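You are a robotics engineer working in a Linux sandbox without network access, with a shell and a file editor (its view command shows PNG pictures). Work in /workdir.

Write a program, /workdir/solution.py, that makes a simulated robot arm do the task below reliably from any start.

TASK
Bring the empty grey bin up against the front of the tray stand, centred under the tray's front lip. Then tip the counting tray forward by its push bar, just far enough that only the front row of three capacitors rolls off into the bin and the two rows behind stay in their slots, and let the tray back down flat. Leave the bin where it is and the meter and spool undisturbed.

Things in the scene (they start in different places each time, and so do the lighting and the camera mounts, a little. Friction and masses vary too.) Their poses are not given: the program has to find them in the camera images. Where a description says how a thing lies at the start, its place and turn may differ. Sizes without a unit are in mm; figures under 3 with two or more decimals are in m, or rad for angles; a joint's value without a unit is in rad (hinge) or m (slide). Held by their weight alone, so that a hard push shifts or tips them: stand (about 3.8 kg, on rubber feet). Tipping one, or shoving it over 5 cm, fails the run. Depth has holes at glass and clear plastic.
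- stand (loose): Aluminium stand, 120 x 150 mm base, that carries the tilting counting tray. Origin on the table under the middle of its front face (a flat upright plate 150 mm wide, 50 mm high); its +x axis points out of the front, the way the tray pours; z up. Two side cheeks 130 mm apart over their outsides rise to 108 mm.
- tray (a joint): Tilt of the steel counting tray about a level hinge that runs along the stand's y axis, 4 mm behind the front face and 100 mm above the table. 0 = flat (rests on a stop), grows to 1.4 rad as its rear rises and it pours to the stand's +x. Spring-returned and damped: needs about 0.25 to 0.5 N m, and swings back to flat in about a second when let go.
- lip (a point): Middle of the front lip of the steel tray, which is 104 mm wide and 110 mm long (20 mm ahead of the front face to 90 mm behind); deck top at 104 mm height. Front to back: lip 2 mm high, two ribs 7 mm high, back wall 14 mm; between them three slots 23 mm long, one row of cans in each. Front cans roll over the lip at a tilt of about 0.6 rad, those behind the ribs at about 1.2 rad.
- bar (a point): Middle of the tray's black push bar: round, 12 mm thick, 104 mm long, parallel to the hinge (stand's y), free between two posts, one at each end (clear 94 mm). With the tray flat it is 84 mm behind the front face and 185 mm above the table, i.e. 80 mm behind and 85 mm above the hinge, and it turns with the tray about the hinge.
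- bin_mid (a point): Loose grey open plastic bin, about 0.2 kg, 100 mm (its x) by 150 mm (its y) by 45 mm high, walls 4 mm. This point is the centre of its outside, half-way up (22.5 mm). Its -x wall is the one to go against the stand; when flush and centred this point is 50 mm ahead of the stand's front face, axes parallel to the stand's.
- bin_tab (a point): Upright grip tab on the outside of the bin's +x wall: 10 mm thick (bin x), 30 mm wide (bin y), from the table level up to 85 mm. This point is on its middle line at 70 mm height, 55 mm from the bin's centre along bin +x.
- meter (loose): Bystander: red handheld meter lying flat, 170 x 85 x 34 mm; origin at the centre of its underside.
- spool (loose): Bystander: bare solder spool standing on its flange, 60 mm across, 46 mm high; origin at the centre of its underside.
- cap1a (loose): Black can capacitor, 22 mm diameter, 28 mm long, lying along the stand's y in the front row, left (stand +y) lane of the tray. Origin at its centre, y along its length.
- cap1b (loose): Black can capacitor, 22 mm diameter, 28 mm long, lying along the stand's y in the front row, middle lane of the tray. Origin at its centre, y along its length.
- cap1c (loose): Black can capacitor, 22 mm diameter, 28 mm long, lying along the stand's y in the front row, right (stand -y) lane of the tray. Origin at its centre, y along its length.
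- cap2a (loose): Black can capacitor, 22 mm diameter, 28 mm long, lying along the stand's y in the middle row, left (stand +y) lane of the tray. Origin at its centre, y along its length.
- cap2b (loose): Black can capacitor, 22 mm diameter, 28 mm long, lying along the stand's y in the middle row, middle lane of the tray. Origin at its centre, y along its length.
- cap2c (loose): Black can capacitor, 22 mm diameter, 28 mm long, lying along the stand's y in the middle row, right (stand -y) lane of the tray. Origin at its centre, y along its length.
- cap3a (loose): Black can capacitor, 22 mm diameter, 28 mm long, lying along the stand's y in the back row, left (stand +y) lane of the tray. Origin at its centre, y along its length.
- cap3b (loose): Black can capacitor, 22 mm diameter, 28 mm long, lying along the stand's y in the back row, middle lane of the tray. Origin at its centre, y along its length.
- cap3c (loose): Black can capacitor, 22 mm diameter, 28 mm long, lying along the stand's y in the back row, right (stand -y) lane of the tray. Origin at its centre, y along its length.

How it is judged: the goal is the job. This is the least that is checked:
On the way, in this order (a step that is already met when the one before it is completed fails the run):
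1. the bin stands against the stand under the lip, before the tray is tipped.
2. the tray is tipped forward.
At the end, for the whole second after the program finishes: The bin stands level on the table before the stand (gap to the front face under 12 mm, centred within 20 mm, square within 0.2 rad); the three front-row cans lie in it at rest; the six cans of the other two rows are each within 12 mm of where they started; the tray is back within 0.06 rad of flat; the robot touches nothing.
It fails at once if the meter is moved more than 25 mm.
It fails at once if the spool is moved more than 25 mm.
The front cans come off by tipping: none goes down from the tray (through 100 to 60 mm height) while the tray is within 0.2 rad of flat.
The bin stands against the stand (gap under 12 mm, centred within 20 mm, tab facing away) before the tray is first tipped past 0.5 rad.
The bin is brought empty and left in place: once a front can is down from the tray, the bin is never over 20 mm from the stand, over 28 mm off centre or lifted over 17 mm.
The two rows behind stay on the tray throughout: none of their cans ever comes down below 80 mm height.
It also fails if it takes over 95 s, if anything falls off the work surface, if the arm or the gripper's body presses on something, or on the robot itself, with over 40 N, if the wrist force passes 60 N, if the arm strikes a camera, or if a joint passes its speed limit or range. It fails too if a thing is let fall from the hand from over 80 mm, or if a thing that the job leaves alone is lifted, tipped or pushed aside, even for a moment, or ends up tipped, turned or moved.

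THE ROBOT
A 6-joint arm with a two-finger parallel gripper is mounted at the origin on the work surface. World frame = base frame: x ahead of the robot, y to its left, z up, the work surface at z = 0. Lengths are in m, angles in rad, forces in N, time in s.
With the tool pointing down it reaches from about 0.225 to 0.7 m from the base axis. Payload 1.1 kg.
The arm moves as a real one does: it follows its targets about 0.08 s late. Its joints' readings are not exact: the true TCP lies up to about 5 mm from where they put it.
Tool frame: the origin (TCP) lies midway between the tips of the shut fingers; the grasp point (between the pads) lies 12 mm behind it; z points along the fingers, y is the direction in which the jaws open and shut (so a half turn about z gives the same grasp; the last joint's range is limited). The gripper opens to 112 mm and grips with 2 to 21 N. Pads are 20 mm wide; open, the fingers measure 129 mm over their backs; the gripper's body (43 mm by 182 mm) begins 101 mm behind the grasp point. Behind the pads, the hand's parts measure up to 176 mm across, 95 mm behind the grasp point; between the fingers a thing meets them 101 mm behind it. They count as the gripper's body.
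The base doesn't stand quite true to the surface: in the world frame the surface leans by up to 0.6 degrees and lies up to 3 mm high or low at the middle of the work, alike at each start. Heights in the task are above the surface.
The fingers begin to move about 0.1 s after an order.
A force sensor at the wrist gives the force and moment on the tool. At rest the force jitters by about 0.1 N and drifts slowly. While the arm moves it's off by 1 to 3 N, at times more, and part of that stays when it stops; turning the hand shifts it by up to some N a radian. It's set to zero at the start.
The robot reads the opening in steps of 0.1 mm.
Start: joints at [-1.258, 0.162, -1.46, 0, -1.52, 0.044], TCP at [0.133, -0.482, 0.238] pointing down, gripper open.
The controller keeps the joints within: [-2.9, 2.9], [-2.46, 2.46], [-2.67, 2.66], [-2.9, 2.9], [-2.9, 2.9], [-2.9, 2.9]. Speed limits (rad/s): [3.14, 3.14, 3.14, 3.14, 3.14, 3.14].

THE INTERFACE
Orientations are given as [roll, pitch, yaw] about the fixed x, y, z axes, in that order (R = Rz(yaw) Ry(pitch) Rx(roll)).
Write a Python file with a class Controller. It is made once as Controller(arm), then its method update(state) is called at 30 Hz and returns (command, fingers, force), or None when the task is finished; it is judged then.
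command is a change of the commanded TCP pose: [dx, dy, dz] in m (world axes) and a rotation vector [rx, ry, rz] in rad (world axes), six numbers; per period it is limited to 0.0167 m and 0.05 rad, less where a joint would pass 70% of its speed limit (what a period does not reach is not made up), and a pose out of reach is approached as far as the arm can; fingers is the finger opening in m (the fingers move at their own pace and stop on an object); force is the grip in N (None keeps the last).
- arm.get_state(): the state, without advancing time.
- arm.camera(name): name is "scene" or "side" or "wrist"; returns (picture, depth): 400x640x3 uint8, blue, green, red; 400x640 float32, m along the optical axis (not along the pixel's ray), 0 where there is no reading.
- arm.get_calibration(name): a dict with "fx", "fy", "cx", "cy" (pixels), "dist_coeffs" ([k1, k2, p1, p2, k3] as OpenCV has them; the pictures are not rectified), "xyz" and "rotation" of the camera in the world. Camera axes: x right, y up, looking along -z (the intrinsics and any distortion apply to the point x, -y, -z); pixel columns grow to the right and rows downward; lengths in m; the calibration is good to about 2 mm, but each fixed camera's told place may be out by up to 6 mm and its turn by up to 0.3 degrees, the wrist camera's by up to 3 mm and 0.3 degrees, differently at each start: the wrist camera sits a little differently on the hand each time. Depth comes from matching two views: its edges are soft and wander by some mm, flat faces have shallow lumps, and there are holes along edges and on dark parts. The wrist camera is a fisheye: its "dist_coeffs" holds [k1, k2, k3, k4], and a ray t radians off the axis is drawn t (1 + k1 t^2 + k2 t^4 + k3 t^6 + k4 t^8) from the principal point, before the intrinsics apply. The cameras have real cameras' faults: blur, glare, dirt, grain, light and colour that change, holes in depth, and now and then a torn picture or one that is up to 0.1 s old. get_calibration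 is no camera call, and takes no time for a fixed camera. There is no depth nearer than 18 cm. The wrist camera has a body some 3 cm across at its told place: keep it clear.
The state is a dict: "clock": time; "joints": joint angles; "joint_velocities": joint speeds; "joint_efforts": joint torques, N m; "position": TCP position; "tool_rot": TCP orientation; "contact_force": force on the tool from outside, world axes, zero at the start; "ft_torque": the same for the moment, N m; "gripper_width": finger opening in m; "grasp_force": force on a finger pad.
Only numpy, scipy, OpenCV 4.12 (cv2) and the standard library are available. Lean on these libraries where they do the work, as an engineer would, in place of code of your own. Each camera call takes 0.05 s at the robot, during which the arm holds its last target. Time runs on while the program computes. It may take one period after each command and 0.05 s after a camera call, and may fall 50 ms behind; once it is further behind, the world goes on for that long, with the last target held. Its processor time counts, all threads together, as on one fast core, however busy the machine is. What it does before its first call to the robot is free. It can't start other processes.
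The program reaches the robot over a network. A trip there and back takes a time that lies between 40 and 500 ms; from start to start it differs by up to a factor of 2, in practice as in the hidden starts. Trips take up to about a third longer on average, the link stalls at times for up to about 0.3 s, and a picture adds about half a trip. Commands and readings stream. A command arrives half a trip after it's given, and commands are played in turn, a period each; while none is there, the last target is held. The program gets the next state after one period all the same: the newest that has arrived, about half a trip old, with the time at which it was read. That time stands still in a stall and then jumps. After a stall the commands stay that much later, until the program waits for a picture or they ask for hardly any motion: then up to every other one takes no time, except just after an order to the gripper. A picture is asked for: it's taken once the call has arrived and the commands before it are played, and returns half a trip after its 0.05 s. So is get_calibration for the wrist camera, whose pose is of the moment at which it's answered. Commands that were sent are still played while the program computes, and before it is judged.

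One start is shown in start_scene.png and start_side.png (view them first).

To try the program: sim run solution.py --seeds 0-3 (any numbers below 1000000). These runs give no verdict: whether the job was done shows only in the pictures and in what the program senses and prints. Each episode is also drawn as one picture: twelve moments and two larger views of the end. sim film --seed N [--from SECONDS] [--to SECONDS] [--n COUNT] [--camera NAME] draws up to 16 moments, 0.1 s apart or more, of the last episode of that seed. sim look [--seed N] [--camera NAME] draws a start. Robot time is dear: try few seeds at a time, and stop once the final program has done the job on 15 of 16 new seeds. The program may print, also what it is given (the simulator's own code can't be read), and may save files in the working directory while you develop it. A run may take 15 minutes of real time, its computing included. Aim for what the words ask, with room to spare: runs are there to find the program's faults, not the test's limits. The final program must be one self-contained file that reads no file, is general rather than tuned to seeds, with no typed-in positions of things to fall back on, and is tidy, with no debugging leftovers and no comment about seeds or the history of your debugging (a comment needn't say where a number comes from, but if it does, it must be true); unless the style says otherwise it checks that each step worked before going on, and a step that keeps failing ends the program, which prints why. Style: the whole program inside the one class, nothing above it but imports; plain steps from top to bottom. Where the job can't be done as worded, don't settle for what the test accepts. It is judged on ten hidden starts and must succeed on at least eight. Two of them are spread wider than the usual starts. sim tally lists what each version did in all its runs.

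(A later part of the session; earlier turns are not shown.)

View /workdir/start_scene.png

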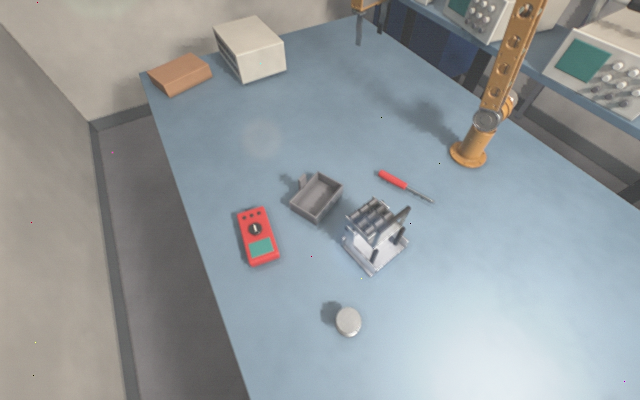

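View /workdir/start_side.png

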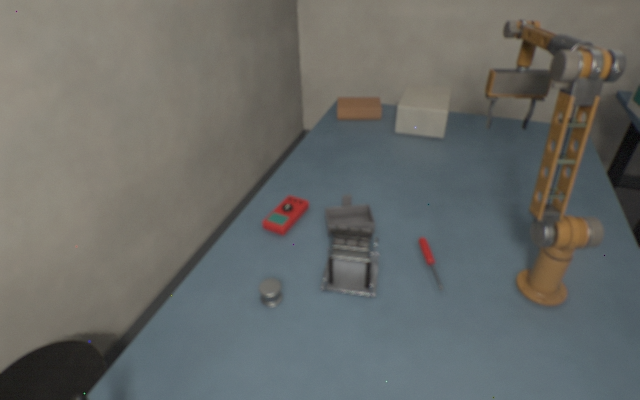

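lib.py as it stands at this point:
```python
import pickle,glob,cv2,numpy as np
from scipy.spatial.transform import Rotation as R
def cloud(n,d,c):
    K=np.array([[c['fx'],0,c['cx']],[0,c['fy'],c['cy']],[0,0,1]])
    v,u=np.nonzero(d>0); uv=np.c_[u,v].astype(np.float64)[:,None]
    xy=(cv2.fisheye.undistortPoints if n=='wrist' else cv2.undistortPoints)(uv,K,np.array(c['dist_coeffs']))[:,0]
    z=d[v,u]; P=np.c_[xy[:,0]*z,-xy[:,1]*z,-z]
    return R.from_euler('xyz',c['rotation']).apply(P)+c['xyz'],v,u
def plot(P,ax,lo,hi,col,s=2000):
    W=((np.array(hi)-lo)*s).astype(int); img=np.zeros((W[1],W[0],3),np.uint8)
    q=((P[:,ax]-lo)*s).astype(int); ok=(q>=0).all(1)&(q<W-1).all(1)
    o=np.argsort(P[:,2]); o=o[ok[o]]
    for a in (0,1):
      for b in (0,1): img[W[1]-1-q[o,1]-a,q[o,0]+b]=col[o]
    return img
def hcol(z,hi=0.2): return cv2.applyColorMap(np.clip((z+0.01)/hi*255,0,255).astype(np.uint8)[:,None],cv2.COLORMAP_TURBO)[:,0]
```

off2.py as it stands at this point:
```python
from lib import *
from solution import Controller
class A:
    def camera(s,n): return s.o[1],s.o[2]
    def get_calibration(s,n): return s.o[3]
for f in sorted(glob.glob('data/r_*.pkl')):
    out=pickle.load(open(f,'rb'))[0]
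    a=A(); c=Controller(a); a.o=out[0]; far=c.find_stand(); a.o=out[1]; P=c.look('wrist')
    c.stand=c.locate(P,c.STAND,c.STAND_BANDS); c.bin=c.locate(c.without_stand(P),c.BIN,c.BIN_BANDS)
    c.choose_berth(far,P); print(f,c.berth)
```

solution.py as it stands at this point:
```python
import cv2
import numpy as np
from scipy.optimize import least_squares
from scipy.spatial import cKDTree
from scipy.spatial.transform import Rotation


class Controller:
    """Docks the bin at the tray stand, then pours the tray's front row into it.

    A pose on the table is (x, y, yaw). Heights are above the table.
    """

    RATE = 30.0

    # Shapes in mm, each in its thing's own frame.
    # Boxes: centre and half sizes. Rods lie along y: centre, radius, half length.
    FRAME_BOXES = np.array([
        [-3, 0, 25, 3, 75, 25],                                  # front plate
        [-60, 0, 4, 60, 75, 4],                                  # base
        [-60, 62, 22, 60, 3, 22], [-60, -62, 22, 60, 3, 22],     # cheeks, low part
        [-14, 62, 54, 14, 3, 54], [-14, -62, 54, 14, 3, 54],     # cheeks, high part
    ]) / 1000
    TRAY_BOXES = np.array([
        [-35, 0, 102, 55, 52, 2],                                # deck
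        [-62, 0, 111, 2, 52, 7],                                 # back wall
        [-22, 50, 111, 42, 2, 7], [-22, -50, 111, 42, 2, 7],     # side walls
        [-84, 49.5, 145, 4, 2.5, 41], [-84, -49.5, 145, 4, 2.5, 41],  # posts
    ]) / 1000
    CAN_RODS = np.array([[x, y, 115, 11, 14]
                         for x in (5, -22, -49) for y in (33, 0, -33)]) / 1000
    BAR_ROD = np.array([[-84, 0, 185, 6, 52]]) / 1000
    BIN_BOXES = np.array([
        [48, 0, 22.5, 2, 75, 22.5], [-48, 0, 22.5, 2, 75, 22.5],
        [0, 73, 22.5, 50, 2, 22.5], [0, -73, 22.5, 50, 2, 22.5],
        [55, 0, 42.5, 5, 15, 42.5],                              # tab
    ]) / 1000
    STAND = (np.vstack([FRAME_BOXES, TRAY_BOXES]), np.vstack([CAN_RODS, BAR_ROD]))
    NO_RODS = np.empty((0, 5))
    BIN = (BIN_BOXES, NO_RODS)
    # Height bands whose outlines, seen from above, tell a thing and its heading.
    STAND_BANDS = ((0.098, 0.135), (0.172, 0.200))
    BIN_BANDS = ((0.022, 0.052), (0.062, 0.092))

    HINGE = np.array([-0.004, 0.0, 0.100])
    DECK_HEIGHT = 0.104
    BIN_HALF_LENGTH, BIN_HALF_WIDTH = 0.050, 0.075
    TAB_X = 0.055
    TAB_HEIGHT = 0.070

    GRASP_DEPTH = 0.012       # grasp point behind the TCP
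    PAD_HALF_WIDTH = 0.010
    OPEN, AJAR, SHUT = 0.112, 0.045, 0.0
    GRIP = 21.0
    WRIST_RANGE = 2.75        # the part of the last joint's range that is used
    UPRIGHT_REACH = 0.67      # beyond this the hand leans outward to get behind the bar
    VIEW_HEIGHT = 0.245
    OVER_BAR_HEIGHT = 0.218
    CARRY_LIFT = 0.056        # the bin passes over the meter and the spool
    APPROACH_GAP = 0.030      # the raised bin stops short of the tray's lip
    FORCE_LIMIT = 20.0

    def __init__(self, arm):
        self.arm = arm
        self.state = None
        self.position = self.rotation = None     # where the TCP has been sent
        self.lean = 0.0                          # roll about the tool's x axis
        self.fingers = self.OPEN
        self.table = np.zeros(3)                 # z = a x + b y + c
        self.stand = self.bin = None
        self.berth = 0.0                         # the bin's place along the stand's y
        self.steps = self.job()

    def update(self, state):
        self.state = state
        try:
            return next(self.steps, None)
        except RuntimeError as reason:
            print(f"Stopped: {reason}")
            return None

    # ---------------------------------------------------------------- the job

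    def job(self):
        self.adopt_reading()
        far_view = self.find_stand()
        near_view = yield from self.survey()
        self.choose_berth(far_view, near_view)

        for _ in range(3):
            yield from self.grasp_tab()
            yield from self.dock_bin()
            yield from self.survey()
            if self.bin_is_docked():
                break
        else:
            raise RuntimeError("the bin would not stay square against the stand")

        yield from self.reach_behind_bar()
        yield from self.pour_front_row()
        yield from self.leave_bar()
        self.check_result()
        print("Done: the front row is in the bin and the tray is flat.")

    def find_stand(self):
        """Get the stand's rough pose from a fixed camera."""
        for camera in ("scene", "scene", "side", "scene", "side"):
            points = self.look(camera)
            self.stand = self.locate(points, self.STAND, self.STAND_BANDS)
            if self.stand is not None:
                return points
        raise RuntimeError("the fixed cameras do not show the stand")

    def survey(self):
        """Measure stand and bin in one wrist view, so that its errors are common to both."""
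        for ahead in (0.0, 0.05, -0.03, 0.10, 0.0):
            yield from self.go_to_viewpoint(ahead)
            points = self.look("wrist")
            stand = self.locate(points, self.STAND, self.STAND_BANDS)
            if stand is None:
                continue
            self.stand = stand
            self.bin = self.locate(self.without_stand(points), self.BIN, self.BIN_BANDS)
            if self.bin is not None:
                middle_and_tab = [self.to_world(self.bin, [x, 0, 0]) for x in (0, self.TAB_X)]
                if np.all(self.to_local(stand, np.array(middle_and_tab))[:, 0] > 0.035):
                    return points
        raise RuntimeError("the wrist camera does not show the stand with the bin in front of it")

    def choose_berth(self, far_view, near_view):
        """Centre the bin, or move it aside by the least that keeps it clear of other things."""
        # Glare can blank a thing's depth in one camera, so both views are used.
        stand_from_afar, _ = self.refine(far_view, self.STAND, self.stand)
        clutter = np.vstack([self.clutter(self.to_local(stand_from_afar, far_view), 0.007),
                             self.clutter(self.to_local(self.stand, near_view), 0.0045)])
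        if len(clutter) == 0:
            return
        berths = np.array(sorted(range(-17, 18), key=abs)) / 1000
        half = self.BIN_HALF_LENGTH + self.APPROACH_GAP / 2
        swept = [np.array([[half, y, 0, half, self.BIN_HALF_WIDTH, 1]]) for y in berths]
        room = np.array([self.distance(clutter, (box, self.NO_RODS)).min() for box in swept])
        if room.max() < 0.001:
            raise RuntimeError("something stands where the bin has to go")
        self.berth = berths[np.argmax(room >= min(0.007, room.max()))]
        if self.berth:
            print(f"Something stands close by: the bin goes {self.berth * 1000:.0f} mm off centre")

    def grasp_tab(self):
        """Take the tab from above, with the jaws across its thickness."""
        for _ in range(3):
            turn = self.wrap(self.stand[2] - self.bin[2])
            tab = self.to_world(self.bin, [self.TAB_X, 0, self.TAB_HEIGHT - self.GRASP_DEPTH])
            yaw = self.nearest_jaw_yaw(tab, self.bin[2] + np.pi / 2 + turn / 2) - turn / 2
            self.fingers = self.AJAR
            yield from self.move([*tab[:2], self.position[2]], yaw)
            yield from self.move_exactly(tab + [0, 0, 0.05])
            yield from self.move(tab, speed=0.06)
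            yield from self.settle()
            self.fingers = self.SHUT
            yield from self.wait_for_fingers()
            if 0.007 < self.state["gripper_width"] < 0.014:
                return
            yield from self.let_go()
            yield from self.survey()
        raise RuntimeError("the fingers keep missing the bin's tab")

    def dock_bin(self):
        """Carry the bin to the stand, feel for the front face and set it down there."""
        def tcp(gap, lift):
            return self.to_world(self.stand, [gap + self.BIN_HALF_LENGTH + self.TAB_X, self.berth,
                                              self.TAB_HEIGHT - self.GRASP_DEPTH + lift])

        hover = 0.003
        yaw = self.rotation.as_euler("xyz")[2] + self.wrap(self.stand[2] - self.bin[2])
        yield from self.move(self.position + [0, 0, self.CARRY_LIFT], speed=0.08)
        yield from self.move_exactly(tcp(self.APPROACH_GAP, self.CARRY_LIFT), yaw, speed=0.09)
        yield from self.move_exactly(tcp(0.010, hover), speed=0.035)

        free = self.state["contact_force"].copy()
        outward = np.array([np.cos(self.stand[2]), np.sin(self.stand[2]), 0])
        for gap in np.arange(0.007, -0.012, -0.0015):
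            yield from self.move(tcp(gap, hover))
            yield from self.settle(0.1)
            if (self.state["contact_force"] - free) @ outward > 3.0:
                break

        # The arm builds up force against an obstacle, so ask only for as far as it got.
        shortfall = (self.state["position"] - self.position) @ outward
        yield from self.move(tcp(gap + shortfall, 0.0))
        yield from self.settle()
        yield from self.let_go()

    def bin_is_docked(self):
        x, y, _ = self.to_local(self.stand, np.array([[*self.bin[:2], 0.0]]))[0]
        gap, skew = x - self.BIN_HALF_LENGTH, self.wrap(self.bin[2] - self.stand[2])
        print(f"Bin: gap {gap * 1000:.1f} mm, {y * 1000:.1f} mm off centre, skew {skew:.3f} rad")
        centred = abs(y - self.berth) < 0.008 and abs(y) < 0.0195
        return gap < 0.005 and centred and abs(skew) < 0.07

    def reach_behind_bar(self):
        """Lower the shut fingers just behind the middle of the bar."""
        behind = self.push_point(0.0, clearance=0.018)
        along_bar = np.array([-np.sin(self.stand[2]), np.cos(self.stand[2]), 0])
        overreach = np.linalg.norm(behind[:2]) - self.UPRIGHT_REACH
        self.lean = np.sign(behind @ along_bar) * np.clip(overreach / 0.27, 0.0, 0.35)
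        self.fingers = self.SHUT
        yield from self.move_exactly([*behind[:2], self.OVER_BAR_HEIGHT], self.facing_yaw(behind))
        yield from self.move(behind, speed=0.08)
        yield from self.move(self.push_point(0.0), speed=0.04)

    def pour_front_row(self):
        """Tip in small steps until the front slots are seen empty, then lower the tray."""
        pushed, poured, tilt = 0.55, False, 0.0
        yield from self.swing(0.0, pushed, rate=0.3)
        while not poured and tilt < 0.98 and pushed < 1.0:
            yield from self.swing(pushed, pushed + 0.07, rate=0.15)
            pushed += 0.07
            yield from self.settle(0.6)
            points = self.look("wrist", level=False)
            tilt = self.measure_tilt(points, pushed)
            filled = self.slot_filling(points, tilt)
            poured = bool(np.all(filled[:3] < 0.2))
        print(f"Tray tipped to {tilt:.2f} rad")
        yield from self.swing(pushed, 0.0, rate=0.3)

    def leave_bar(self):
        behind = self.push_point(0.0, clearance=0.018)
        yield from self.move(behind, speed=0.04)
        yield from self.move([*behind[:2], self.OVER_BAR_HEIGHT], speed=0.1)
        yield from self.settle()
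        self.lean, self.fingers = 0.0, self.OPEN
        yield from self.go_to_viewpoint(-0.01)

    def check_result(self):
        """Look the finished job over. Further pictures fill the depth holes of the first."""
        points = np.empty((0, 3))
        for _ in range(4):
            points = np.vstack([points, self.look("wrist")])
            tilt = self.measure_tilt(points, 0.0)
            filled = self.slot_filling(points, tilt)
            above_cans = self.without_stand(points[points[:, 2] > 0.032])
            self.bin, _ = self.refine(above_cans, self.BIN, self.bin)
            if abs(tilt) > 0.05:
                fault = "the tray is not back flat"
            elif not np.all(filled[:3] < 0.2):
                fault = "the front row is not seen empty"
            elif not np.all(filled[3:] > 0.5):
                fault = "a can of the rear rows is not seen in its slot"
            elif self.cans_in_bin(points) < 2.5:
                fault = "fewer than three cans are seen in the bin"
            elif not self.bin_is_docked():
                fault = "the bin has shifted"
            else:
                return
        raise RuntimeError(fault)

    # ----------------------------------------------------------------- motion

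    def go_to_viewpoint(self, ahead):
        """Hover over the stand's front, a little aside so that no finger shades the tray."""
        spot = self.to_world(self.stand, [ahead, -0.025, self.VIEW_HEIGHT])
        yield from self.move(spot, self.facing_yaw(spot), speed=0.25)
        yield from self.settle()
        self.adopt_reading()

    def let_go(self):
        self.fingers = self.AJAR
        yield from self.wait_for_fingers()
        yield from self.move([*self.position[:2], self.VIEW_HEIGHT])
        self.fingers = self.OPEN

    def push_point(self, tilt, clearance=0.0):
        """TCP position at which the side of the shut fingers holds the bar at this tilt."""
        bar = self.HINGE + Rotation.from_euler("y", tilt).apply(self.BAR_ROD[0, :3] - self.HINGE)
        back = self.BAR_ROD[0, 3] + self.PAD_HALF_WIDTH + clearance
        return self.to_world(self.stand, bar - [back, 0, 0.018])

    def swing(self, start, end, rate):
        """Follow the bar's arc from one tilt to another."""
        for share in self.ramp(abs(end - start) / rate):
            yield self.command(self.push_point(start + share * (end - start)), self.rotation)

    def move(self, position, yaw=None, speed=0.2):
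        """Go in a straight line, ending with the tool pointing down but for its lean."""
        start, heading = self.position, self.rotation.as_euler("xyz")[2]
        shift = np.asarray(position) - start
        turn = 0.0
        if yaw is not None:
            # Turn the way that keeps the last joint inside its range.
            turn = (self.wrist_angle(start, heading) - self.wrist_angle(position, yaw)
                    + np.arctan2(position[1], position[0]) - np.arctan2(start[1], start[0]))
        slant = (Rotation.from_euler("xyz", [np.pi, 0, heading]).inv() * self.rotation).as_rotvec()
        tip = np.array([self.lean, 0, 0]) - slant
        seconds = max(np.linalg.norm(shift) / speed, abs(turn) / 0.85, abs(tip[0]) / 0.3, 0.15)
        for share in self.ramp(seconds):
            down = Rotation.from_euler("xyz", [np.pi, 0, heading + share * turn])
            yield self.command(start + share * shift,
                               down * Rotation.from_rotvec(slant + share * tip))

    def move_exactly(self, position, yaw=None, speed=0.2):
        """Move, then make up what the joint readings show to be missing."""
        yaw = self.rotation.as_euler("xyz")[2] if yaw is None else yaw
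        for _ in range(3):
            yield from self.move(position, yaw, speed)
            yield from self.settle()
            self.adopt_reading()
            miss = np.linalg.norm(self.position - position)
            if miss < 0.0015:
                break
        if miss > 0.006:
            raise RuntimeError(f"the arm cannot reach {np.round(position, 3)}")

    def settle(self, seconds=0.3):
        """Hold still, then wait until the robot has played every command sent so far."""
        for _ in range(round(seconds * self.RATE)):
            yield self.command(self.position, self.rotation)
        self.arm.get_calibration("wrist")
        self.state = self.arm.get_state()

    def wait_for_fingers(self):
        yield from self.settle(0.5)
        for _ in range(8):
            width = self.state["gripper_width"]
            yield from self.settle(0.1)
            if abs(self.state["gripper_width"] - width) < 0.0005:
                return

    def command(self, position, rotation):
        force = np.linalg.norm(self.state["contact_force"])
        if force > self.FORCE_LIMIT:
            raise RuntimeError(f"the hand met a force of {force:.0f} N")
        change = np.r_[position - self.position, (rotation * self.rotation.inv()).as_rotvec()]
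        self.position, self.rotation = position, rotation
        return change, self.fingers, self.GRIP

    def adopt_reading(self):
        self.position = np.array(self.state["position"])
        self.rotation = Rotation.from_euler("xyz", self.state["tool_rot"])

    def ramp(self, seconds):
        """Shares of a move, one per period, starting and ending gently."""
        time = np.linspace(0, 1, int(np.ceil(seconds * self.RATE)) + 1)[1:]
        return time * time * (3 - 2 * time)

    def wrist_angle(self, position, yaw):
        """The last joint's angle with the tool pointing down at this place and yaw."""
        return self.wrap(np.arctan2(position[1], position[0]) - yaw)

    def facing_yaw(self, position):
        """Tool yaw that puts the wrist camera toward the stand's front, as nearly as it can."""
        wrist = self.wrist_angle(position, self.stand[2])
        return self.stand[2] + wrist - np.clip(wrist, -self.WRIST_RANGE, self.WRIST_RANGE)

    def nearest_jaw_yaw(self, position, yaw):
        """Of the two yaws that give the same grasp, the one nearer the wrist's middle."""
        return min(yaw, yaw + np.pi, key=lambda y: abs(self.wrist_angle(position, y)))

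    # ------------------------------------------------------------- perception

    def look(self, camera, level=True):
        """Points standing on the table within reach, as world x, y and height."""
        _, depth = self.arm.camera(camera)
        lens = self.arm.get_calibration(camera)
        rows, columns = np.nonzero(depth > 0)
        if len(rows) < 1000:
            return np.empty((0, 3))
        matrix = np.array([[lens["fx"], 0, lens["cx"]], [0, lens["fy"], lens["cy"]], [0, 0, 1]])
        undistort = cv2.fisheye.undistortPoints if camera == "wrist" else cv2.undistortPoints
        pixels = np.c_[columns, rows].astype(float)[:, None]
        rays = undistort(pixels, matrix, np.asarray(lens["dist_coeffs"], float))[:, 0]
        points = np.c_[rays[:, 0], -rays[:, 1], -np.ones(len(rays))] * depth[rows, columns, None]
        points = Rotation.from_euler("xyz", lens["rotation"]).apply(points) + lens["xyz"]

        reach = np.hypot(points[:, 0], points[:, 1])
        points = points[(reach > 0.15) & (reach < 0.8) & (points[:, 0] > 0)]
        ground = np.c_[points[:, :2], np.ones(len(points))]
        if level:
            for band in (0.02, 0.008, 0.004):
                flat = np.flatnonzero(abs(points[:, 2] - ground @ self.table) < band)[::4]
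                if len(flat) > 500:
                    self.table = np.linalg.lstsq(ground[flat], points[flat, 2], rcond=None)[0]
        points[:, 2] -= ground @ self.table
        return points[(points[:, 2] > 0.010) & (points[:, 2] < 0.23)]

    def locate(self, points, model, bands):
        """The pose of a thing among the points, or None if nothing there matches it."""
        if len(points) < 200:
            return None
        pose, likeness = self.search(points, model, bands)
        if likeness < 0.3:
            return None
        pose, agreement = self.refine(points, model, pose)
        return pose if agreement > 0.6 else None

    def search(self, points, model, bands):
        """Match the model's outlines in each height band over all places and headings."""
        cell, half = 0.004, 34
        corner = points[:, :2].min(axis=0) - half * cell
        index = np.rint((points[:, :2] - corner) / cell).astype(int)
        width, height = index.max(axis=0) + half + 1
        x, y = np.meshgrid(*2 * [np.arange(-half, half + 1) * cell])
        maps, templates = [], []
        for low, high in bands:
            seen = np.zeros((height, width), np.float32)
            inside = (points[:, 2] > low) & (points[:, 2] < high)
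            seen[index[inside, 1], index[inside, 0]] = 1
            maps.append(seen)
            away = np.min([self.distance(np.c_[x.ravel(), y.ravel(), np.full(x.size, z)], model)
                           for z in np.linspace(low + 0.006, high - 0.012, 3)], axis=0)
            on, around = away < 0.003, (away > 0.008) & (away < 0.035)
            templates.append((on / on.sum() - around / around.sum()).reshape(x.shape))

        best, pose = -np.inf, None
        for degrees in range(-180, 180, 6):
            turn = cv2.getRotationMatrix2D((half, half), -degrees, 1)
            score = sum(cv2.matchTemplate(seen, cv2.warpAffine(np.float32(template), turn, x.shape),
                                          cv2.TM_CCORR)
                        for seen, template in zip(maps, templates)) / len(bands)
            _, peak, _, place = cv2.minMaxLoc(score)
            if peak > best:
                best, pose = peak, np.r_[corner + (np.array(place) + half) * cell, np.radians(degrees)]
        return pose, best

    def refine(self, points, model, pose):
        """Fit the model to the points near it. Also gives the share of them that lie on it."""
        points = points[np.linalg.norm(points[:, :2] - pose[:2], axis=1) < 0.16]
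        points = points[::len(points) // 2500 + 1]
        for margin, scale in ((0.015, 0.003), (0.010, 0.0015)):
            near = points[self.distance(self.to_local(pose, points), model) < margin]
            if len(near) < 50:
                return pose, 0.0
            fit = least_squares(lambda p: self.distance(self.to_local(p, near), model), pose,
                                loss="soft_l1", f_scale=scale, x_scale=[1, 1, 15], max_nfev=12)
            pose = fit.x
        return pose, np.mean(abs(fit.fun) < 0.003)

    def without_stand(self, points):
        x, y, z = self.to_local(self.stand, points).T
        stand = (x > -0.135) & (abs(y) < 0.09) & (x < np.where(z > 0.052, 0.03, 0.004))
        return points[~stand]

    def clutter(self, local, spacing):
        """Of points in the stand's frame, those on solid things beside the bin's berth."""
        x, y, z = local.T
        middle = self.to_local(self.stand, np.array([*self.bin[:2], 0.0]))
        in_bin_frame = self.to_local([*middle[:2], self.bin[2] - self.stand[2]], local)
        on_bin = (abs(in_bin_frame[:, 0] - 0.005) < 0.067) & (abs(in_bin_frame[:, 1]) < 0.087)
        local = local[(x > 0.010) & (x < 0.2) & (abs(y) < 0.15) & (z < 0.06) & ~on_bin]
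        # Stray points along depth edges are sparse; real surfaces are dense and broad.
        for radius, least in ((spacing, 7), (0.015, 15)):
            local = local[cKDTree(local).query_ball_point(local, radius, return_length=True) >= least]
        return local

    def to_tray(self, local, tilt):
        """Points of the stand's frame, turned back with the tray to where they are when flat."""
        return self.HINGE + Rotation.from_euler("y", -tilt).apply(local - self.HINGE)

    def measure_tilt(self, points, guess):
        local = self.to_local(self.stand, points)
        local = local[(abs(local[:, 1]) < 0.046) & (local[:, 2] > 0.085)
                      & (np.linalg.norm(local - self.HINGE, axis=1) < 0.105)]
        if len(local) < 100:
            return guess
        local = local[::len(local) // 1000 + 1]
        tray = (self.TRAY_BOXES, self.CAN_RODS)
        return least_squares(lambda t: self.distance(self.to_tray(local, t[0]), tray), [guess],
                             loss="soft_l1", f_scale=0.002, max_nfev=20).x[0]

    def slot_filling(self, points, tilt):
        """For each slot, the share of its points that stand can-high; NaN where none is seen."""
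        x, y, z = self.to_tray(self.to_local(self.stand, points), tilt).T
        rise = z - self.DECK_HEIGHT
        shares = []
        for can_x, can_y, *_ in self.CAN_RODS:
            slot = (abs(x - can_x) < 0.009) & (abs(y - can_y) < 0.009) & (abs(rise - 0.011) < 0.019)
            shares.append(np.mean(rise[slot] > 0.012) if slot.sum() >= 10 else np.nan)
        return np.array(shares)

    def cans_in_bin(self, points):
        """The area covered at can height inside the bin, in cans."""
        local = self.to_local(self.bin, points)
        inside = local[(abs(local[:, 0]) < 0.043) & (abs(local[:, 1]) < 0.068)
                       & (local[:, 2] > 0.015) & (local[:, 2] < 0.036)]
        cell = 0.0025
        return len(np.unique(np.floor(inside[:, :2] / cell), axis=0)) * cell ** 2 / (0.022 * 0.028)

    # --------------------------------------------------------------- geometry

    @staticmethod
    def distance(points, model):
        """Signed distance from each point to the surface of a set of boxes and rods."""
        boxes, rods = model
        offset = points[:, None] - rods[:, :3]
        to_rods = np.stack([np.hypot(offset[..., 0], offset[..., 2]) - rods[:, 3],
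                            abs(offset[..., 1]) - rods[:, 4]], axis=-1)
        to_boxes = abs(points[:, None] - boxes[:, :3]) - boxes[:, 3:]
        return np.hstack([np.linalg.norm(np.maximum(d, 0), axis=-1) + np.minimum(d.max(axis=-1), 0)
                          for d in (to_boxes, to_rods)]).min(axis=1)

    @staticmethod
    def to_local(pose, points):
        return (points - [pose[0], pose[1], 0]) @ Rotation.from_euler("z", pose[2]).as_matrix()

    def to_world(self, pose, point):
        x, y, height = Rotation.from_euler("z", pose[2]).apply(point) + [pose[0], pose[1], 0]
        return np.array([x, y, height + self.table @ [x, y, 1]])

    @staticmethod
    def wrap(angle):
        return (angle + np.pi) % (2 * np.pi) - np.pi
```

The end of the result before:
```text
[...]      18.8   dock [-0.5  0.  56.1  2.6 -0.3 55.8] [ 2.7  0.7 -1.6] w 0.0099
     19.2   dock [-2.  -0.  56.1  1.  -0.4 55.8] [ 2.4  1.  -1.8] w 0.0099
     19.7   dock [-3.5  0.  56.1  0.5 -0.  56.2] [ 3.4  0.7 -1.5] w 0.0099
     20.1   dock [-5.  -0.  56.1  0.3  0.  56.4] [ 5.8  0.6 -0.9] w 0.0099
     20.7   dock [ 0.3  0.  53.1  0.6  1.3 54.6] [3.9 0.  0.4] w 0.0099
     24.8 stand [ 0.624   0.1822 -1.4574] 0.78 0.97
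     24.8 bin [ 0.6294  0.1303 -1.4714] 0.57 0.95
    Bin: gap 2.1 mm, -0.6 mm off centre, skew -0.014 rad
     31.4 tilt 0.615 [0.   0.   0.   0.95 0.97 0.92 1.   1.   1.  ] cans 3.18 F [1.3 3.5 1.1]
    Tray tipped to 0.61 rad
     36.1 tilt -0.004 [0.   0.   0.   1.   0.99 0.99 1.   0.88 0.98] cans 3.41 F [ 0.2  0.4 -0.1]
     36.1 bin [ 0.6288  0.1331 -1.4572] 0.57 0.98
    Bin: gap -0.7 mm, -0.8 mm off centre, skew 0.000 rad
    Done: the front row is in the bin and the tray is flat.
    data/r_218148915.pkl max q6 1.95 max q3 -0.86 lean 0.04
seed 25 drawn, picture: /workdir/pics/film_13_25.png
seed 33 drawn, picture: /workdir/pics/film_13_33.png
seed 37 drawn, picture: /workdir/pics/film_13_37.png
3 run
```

```bash
cd /workdir; sed -i 's/for margin, scale in ((0.015, 0.003), (0.010, 0.0015)):/for margin, loss, scale in ((0.015, "soft_l1", 0.003), (0.010, "cauchy", 0.0015)):/; s/loss="soft_l1", f_scale=scale/loss=loss, f_scale=scale/' solution.py
cat > aud.py <<'E'
from lib import *
from solution import Controller
from scipy.spatial import cKDTree
import sys
np.set_printoptions(precision=1,suppress=True)
class A:
    def camera(s,n): return s.o[1],s.o[2]
    def get_calibration(s,n): return s.o[3]
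tiles=[]
for f in sys.argv[1:]:
    out,log,stand,b,tb=pickle.load(open(f,'rb'))
    W=[o for o in out if o[0]=='wrist']; a=A(); c=Controller(a); c.table=tb; c.stand=stand; V=[];S=[]
    for o in (W[0],W[-1]):
        a.o=o; P=c.look('wrist'); s,_=c.refine(P,c.STAND,stand); S.append(s); Q=c.to_local(s,P); V.append(Q[Q[:,2]<0.06])
    c.stand=s; c.bin,_=c.refine(c.without_stand(P[P[:,2]>0.032]),c.BIN,b); c.bin_is_docked(); print('  stand shift',1000*(S[1]-S[0]))
    im=sum(plot(Q,[0,1],[-0.12,-0.2],[0.36,0.32],np.tile(k,(len(Q),1)),950) for Q,k in zip(V,([0,0,255],[255,255,0])))
    g=(255*(W[-1][1][70:290,190:400]/255.)**0.7).astype(np.uint8)
    tiles.append(np.vstack([im,cv2.resize(g,(im.shape[1],478),interpolation=cv2.INTER_CUBIC)]))
while len(tiles)%4: tiles.append(tiles[0]*0)
cv2.imwrite('m.png',np.vstack([np.hstack(tiles[i:i+4]) for i in range(0,len(tiles),4)]))
E
python3 aud.py data/r_218150025.pkl data/r_218150484.pkl data/r_218148915.pkl data/r_217980119.pkl
```

View /workdir/m.png

```text
Bin: gap 0.9 mm, -10.2 mm off centre, skew -0.003 rad
  stand shift [-0.4  2.   3.7]
Bin: gap 1.1 mm, -0.4 mm off centre, skew -0.001 rad
  stand shift [ 1.2 -0.2  2.4]
Bin: gap 1.3 mm, 0.1 mm off centre, skew 0.002 rad
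  stand shift [ 0.2  2.1 -0.9]
Bin: gap 1.0 mm, 1.2 mm off centre, skew -0.002 rad
  stand shift [-0.1  1.5 12. ]
```

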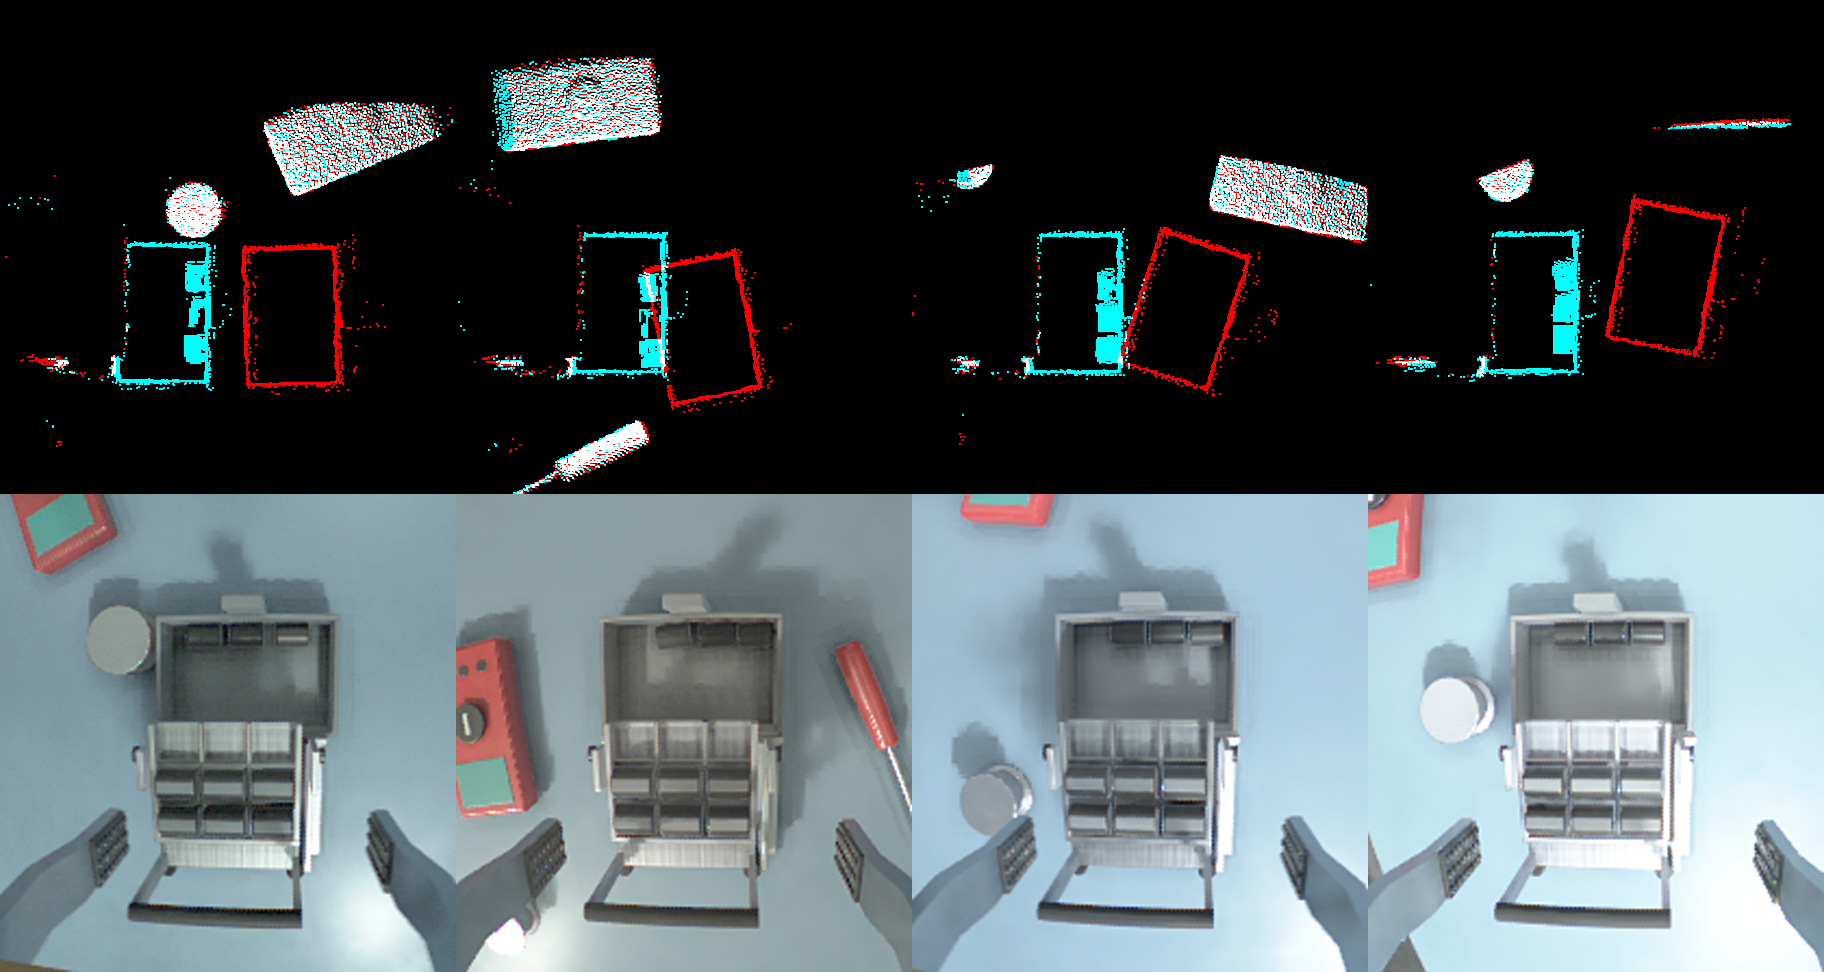

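```bash
cd /workdir; python3 - <<'E'
s=open('solution.py').read()
def rep(a,b):
    global s
    assert s.count(a)==1,a
    s=s.replace(a,b)
rep("reach < 0.8)","reach < 0.85)")
rep("""self.look("wrist")])
""","""self.look("wrist")])
            self.stand, _ = self.refine(points, self.STAND, self.stand)
""")
rep('''"""Get the stand's rough pose from a fixed camera."""''','''"""Get the stand's rough pose from a fixed camera, and return that view's points."""''')
rep('''"""Measure stand and bin in one wrist view, so that its errors are common to both."""''','''"""Measure stand and bin in one wrist view, so they share its errors; return its points."""''')
rep('''"""Points standing on the table within reach, as world x, y and height."""''','''"""Points above the table near the robot, as x, y and height. `level` refits the table."""''')
rep("""        print(f"Tray tipped to {tilt:.2f} rad")
        yield from self.swing(pushed, 0.0, rate=0.3)
""","""        print(f"Tray tipped to {tilt:.2f} rad; front row {'gone' if poured else 'not seen to go'}")
        yield from self.swing(pushed, 0.0, rate=0.3)
""")
open('solution.py','w').write(s)
E
python3 off2.py | awk '{print $NF}' | xargs; sed -n 1,300p solution.py; sim run solution.py --seeds 100-107
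```

```text
0.0 0.0 0.0 0.0 0.0 centre -0.012 0.0 0.0 0.0 0.0 centre -0.012 0.0
import cv2
import numpy as np
from scipy.optimize import least_squares
from scipy.spatial import cKDTree
from scipy.spatial.transform import Rotation


class Controller:
    """Docks the bin at the tray stand, then pours the tray's front row into it.

    A pose on the table is (x, y, yaw). Heights are above the table.
    """

    RATE = 30.0

    # Shapes in mm, each in its thing's own frame.
    # Boxes: centre and half sizes. Rods lie along y: centre, radius, half length.
    FRAME_BOXES = np.array([
        [-3, 0, 25, 3, 75, 25],                                  # front plate
        [-60, 0, 4, 60, 75, 4],                                  # base
        [-60, 62, 22, 60, 3, 22], [-60, -62, 22, 60, 3, 22],     # cheeks, low part
        [-14, 62, 54, 14, 3, 54], [-14, -62, 54, 14, 3, 54],     # cheeks, high part
    ]) / 1000
    TRAY_BOXES = np.array([
        [-35, 0, 102, 55, 52, 2],                                # deck
        [-62, 0, 111, 2, 52, 7],                                 # back wall
        [-22, 50, 111, 42, 2, 7], [-22, -50, 111, 42, 2, 7],     # side walls
        [-84, 49.5, 145, 4, 2.5, 41], [-84, -49.5, 145, 4, 2.5, 41],  # posts
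    ]) / 1000
    CAN_RODS = np.array([[x, y, 115, 11, 14]
                         for x in (5, -22, -49) for y in (33, 0, -33)]) / 1000
    BAR_ROD = np.array([[-84, 0, 185, 6, 52]]) / 1000
    BIN_BOXES = np.array([
        [48, 0, 22.5, 2, 75, 22.5], [-48, 0, 22.5, 2, 75, 22.5],
        [0, 73, 22.5, 50, 2, 22.5], [0, -73, 22.5, 50, 2, 22.5],
        [55, 0, 42.5, 5, 15, 42.5],                              # tab
    ]) / 1000
    STAND = (np.vstack([FRAME_BOXES, TRAY_BOXES]), np.vstack([CAN_RODS, BAR_ROD]))
    NO_RODS = np.empty((0, 5))
    BIN = (BIN_BOXES, NO_RODS)
    # Height bands whose outlines, seen from above, tell a thing and its heading.
    STAND_BANDS = ((0.098, 0.135), (0.172, 0.200))
    BIN_BANDS = ((0.022, 0.052), (0.062, 0.092))

    HINGE = np.array([-0.004, 0.0, 0.100])
    DECK_HEIGHT = 0.104
    BIN_HALF_LENGTH, BIN_HALF_WIDTH = 0.050, 0.075
    TAB_X = 0.055
    TAB_HEIGHT = 0.070

    GRASP_DEPTH = 0.012       # grasp point behind the TCP
    PAD_HALF_WIDTH = 0.010
    OPEN, AJAR, SHUT = 0.112, 0.045, 0.0
    GRIP = 21.0
    WRIST_RANGE = 2.75        # the part of the last joint's range that is used
    UPRIGHT_REACH = 0.67      # beyond this the hand leans outward to get behind the bar
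    VIEW_HEIGHT = 0.245
    OVER_BAR_HEIGHT = 0.218
    CARRY_LIFT = 0.056        # the bin passes over the meter and the spool
    APPROACH_GAP = 0.030      # the raised bin stops short of the tray's lip
    FORCE_LIMIT = 20.0

    def __init__(self, arm):
        self.arm = arm
        self.state = None
        self.position = self.rotation = None     # where the TCP has been sent
        self.lean = 0.0                          # roll about the tool's x axis
        self.fingers = self.OPEN
        self.table = np.zeros(3)                 # z = a x + b y + c
        self.stand = self.bin = None
        self.berth = 0.0                         # the bin's place along the stand's y
        self.steps = self.job()

    def update(self, state):
        self.state = state
        try:
            return next(self.steps, None)
        except RuntimeError as reason:
            print(f"Stopped: {reason}")
            return None

    # ---------------------------------------------------------------- the job

    def job(self):
        self.adopt_reading()
        far_view = self.find_stand()
        near_view = yield from self.survey()
        self.choose_berth(far_view, near_view)

        for _ in range(3):
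            yield from self.grasp_tab()
            yield from self.dock_bin()
            yield from self.survey()
            if self.bin_is_docked():
                break
        else:
            raise RuntimeError("the bin would not stay square against the stand")

        yield from self.reach_behind_bar()
        yield from self.pour_front_row()
        yield from self.leave_bar()
        self.check_result()
        print("Done: the front row is in the bin and the tray is flat.")

    def find_stand(self):
        """Get the stand's rough pose from a fixed camera, and return that view's points."""
        for camera in ("scene", "scene", "side", "scene", "side"):
            points = self.look(camera)
            self.stand = self.locate(points, self.STAND, self.STAND_BANDS)
            if self.stand is not None:
                return points
        raise RuntimeError("the fixed cameras do not show the stand")

    def survey(self):
        """Measure stand and bin in one wrist view, so they share its errors; return its points."""
        for ahead in (0.0, 0.05, -0.03, 0.10, 0.0):
            yield from self.go_to_viewpoint(ahead)
            points = self.look("wrist")
            stand = self.locate(points, self.STAND, self.STAND_BANDS)
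            if stand is None:
                continue
            self.stand = stand
            self.bin = self.locate(self.without_stand(points), self.BIN, self.BIN_BANDS)
            if self.bin is not None:
                middle_and_tab = [self.to_world(self.bin, [x, 0, 0]) for x in (0, self.TAB_X)]
                if np.all(self.to_local(stand, np.array(middle_and_tab))[:, 0] > 0.035):
                    return points
        raise RuntimeError("the wrist camera does not show the stand with the bin in front of it")

    def choose_berth(self, far_view, near_view):
        """Centre the bin, or move it aside by the least that keeps it clear of other things."""
        # Glare can blank a thing's depth in one camera, so both views are used.
        stand_from_afar, _ = self.refine(far_view, self.STAND, self.stand)
        clutter = np.vstack([self.clutter(self.to_local(stand_from_afar, far_view), 0.007),
                             self.clutter(self.to_local(self.stand, near_view), 0.0045)])
        if len(clutter) == 0:
            return
        berths = np.array(sorted(range(-17, 18), key=abs)) / 1000
        half = self.BIN_HALF_LENGTH + self.APPROACH_GAP / 2
        swept = [np.array([[half, y, 0, half, self.BIN_HALF_WIDTH, 1]]) for y in berths]
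        room = np.array([self.distance(clutter, (box, self.NO_RODS)).min() for box in swept])
        if room.max() < 0.001:
            raise RuntimeError("something stands where the bin has to go")
        self.berth = berths[np.argmax(room >= min(0.007, room.max()))]
        if self.berth:
            print(f"Something stands close by: the bin goes {self.berth * 1000:.0f} mm off centre")

    def grasp_tab(self):
        """Take the tab from above, with the jaws across its thickness."""
        for _ in range(3):
            turn = self.wrap(self.stand[2] - self.bin[2])
            tab = self.to_world(self.bin, [self.TAB_X, 0, self.TAB_HEIGHT - self.GRASP_DEPTH])
            yaw = self.nearest_jaw_yaw(tab, self.bin[2] + np.pi / 2 + turn / 2) - turn / 2
            self.fingers = self.AJAR
            yield from self.move([*tab[:2], self.position[2]], yaw)
            yield from self.move_exactly(tab + [0, 0, 0.05])
            yield from self.move(tab, speed=0.06)
            yield from self.settle()
            self.fingers = self.SHUT
            yield from self.wait_for_fingers()
            if 0.007 < self.state["gripper_width"] < 0.014:
                return
            yield from self.let_go()
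            yield from self.survey()
        raise RuntimeError("the fingers keep missing the bin's tab")

    def dock_bin(self):
        """Carry the bin to the stand, feel for the front face and set it down there."""
        def tcp(gap, lift):
            return self.to_world(self.stand, [gap + self.BIN_HALF_LENGTH + self.TAB_X, self.berth,
                                              self.TAB_HEIGHT - self.GRASP_DEPTH + lift])

        hover = 0.003
        yaw = self.rotation.as_euler("xyz")[2] + self.wrap(self.stand[2] - self.bin[2])
        yield from self.move(self.position + [0, 0, self.CARRY_LIFT], speed=0.08)
        yield from self.move_exactly(tcp(self.APPROACH_GAP, self.CARRY_LIFT), yaw, speed=0.09)
        yield from self.move_exactly(tcp(0.010, hover), speed=0.035)

        free = self.state["contact_force"].copy()
        outward = np.array([np.cos(self.stand[2]), np.sin(self.stand[2]), 0])
        for gap in np.arange(0.007, -0.012, -0.0015):
            yield from self.move(tcp(gap, hover))
            yield from self.settle(0.1)
            if (self.state["contact_force"] - free) @ outward > 3.0:
                break

        # The arm builds up force against an obstacle, so ask only for as far as it got.
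        shortfall = (self.state["position"] - self.position) @ outward
        yield from self.move(tcp(gap + shortfall, 0.0))
        yield from self.settle()
        yield from self.let_go()

    def bin_is_docked(self):
        x, y, _ = self.to_local(self.stand, np.array([[*self.bin[:2], 0.0]]))[0]
        gap, skew = x - self.BIN_HALF_LENGTH, self.wrap(self.bin[2] - self.stand[2])
        print(f"Bin: gap {gap * 1000:.1f} mm, {y * 1000:.1f} mm off centre, skew {skew:.3f} rad")
        centred = abs(y - self.berth) < 0.008 and abs(y) < 0.0195
        return gap < 0.005 and centred and abs(skew) < 0.07

    def reach_behind_bar(self):
        """Lower the shut fingers just behind the middle of the bar."""
        behind = self.push_point(0.0, clearance=0.018)
        along_bar = np.array([-np.sin(self.stand[2]), np.cos(self.stand[2]), 0])
        overreach = np.linalg.norm(behind[:2]) - self.UPRIGHT_REACH
        self.lean = np.sign(behind @ along_bar) * np.clip(overreach / 0.27, 0.0, 0.35)
        self.fingers = self.SHUT
        yield from self.move_exactly([*behind[:2], self.OVER_BAR_HEIGHT], self.facing_yaw(behind))
        yield from self.move(behind, speed=0.08)
        yield from self.move(self.push_point(0.0), speed=0.04)

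    def pour_front_row(self):
        """Tip in small steps until the front slots are seen empty, then lower the tray."""
        pushed, poured, tilt = 0.55, False, 0.0
        yield from self.swing(0.0, pushed, rate=0.3)
        while not poured and tilt < 0.98 and pushed < 1.0:
            yield from self.swing(pushed, pushed + 0.07, rate=0.15)
            pushed += 0.07
            yield from self.settle(0.6)
            points = self.look("wrist", level=False)
            tilt = self.measure_tilt(points, pushed)
            filled = self.slot_filling(points, tilt)
            poured = bool(np.all(filled[:3] < 0.2))
        print(f"Tray tipped to {tilt:.2f} rad; front row {'gone' if poured else 'not seen to go'}")
        yield from self.swing(pushed, 0.0, rate=0.3)

    def leave_bar(self):
        behind = self.push_point(0.0, clearance=0.018)
        yield from self.move(behind, speed=0.04)
        yield from self.move([*behind[:2], self.OVER_BAR_HEIGHT], speed=0.1)
        yield from self.settle()
        self.lean, self.fingers = 0.0, self.OPEN
        yield from self.go_to_viewpoint(-0.01)

    def check_result(self):
        """Look the finished job over. Further pictures fill the depth holes of the first."""
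        points = np.empty((0, 3))
        for _ in range(4):
            points = np.vstack([points, self.look("wrist")])
            self.stand, _ = self.refine(points, self.STAND, self.stand)
            tilt = self.measure_tilt(points, 0.0)
            filled = self.slot_filling(points, tilt)
            above_cans = self.without_stand(points[points[:, 2] > 0.032])
            self.bin, _ = self.refine(above_cans, self.BIN, self.bin)
            if abs(tilt) > 0.05:
                fault = "the tray is not back flat"
            elif not np.all(filled[:3] < 0.2):
                fault = "the front row is not seen empty"
            elif not np.all(filled[3:] > 0.5):
                fault = "a can of the rear rows is not seen in its slot"
            elif self.cans_in_bin(points) < 2.5:
                fault = "fewer than three cans are seen in the bin"
            elif not self.bin_is_docked():
                fault = "the bin has shifted"
            else:
                return
        raise RuntimeError(fault)

    # ----------------------------------------------------------------- motion

    def go_to_viewpoint(self, ahead):
        """Hover over the stand's front, a little aside so that no finger shades the tray."""
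        spot = self.to_world(self.stand, [ahead, -0.025, self.VIEW_HEIGHT])
        yield from self.move(spot, self.facing_yaw(spot), speed=0.25)
        yield from self.settle()
        self.adopt_reading()

    def let_go(self):
        self.fingers = self.AJAR
        yield from self.wait_for_fingers()
        yield from self.move([*self.position[:2], self.VIEW_HEIGHT])
        self.fingers = self.OPEN

    def push_point(self, tilt, clearance=0.0):
        """TCP position at which the side of the shut fingers holds the bar at this tilt."""
        bar = self.HINGE + Rotation.from_euler("y", tilt).apply(self.BAR_ROD[0, :3] - self.HINGE)
        back = self.BAR_ROD[0, 3] + self.PAD_HALF_WIDTH + clearance
        return self.to_world(self.stand, bar - [back, 0, 0.018])

    def swing(self, start, end, rate):
        """Follow the bar's arc from one tilt to another."""
        for share in self.ramp(abs(end - start) / rate):
            yield self.command(self.push_point(start + share * (end - start)), self.rotation)

    def move(self, position, yaw=None, speed=0.2):
        """Go in a straight line, ending with the tool pointing down but for its lean."""
        start, heading = self.position, self.rotation.as_euler("xyz")[2]
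        shift = np.asarray(position) - start
        turn = 0.0
        if yaw is not None:
            # Turn the way that keeps the last joint inside its range.
            turn = (self.wrist_angle(start, heading) - self.wrist_angle(position, yaw)
                    + np.arctan2(position[1], position[0]) - np.arctan2(start[1], start[0]))
        slant = (Rotation.from_euler("xyz", [np.pi, 0, heading]).inv() * self.rotation).as_rotvec()
        tip = np.array([self.lean, 0, 0]) - slant
        seconds = max(np.linalg.norm(shift) / speed, abs(turn) / 0.85, abs(tip[0]) / 0.3, 0.15)
        for share in self.ramp(seconds):
            down = Rotation.from_euler("xyz", [np.pi, 0, heading + share * turn])
            yield self.command(start + share * shift,
                               down * Rotation.from_rotvec(slant + share * tip))

seed 100: ran (39.09 s, 1.64 s of it while the program computed)
  peaks (forces smoothed over 0.04 s; joint_speed as a share of its limit): {'wrist_N': 7.62, 'joint_speed': 0.54}
  printed:
    Bin: gap 2.0 mm, 0.1 mm off centre, skew -0.003 rad
    Tray tipped to 0.69 rad; front row gone
    Bin: gap 1.4 mm, 0.8 mm off centre, skew -0.008 rad
    Done: the front row is in the bin and the tray is flat.
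seed 101: ran (38.58 s, 1.94 s of it while the program computed)
  peaks (forces smoothed over 0.04 s; joint_speed as a share of its limit): {'wrist_N': 7.86, 'joint_speed': 0.52}
  printed:
    Bin: gap 0.7 mm, -0.4 mm off centre, skew -0.003 rad
    Tray tipped to 0.68 rad; front row gone
    Bin: gap -0.2 mm, -0.7 mm off centre, skew -0.003 rad
    Done: the front row is in the bin and the tray is flat.
seed 102: ran (38.5 s, 1.63 s of it while the program computed)
  peaks (forces smoothed over 0.04 s; joint_speed as a share of its limit): {'wrist_N': 7.29, 'joint_speed': 0.53}
  printed:
    Bin: gap 1.6 mm, 0.3 mm off centre, skew 0.001 rad
    Tray tipped to 0.64 rad; front row gone
    Bin: gap 1.2 mm, -0.5 mm off centre, skew -0.006 rad
    Done: the front row is in the bin and the tray is flat.
seed 103: ran (41.5 s, 1.5 s of it while the program computed)
  peaks (forces smoothed over 0.04 s; joint_speed as a share of its limit): {'wrist_N': 6.9, 'joint_speed': 0.53}
  printed:
    Bin: gap 1.0 mm, -2.1 mm off centre, skew 0.001 rad
    Tray tipped to 0.68 rad; front row gone
    Bin: gap 0.6 mm, -2.7 mm off centre, skew 0.003 rad
    Done: the front row is in the bin and the tray is flat.
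seed 104: ran (10.97 s, 0.99 s of it while the program computed)
  peaks (forces smoothed over 0.04 s; joint_speed as a share of its limit): {'wrist_N': 1.45, 'joint_speed': 0.5}
  printed:
    Stopped: the arm cannot reach [ 0.649 -0.115  0.109]
seed 105: ran (39.68 s, 1.52 s of it while the program computed)
  peaks (forces smoothed over 0.04 s; joint_speed as a share of its limit): {'wrist_N': 7.4, 'joint_speed': 0.5}
  printed:
    Bin: gap 1.5 mm, 0.2 mm off centre, skew 0.005 rad
    Tray tipped to 0.63 rad; front row gone
    Bin: gap 1.0 mm, 0.2 mm off centre, skew -0.001 rad
    Done: the front row is in the bin and the tray is flat.
seed 106: ran (38.68 s, 1.57 s of it while the program computed)
  peaks (forces smoothed over 0.04 s; joint_speed as a share of its limit): {'wrist_N': 5.87, 'joint_speed': 0.55}
  printed:
    Something stands close by: the bin goes -6 mm off centre
    Bin: gap 1.2 mm, -7.8 mm off centre, skew -0.005 rad
    Tray tipped to 0.62 rad; front row gone
    Bin: gap 0.6 mm, -7.9 mm off centre, skew -0.009 rad
    Done: the front row is in the bin and the tray is flat.
seed 107: ran (42.08 s, 1.55 s of it while the program computed)
  peaks (forces smoothed over 0.04 s; joint_speed as a share of its limit): {'wrist_N': 6.8, 'joint_speed': 0.48}
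  printed:
    Bin: gap 1.8 mm, -0.4 mm off centre, skew -0.004 rad
    Tray tipped to 0.62 rad; front row gone
    Bin: gap 0.9 mm, -0.1 mm off centre, skew 0.006 rad
    Done: the front row is in the bin and the tray is flat.
seed 100 drawn, picture: /workdir/pics/film_21_100.png
seed 101 drawn, picture: /workdir/pics/film_21_101.png
seed 102 drawn, picture: /workdir/pics/film_21_102.png
seed 103 drawn, picture: /workdir/pics/film_21_103.png
seed 104 drawn, picture: /workdir/pics/film_21_104.png
seed 105 drawn, picture: /workdir/pics/film_21_105.png
seed 106 drawn, picture: /workdir/pics/film_21_106.png
seed 107 drawn, picture: /workdir/pics/film_21_107.png
8 run
```

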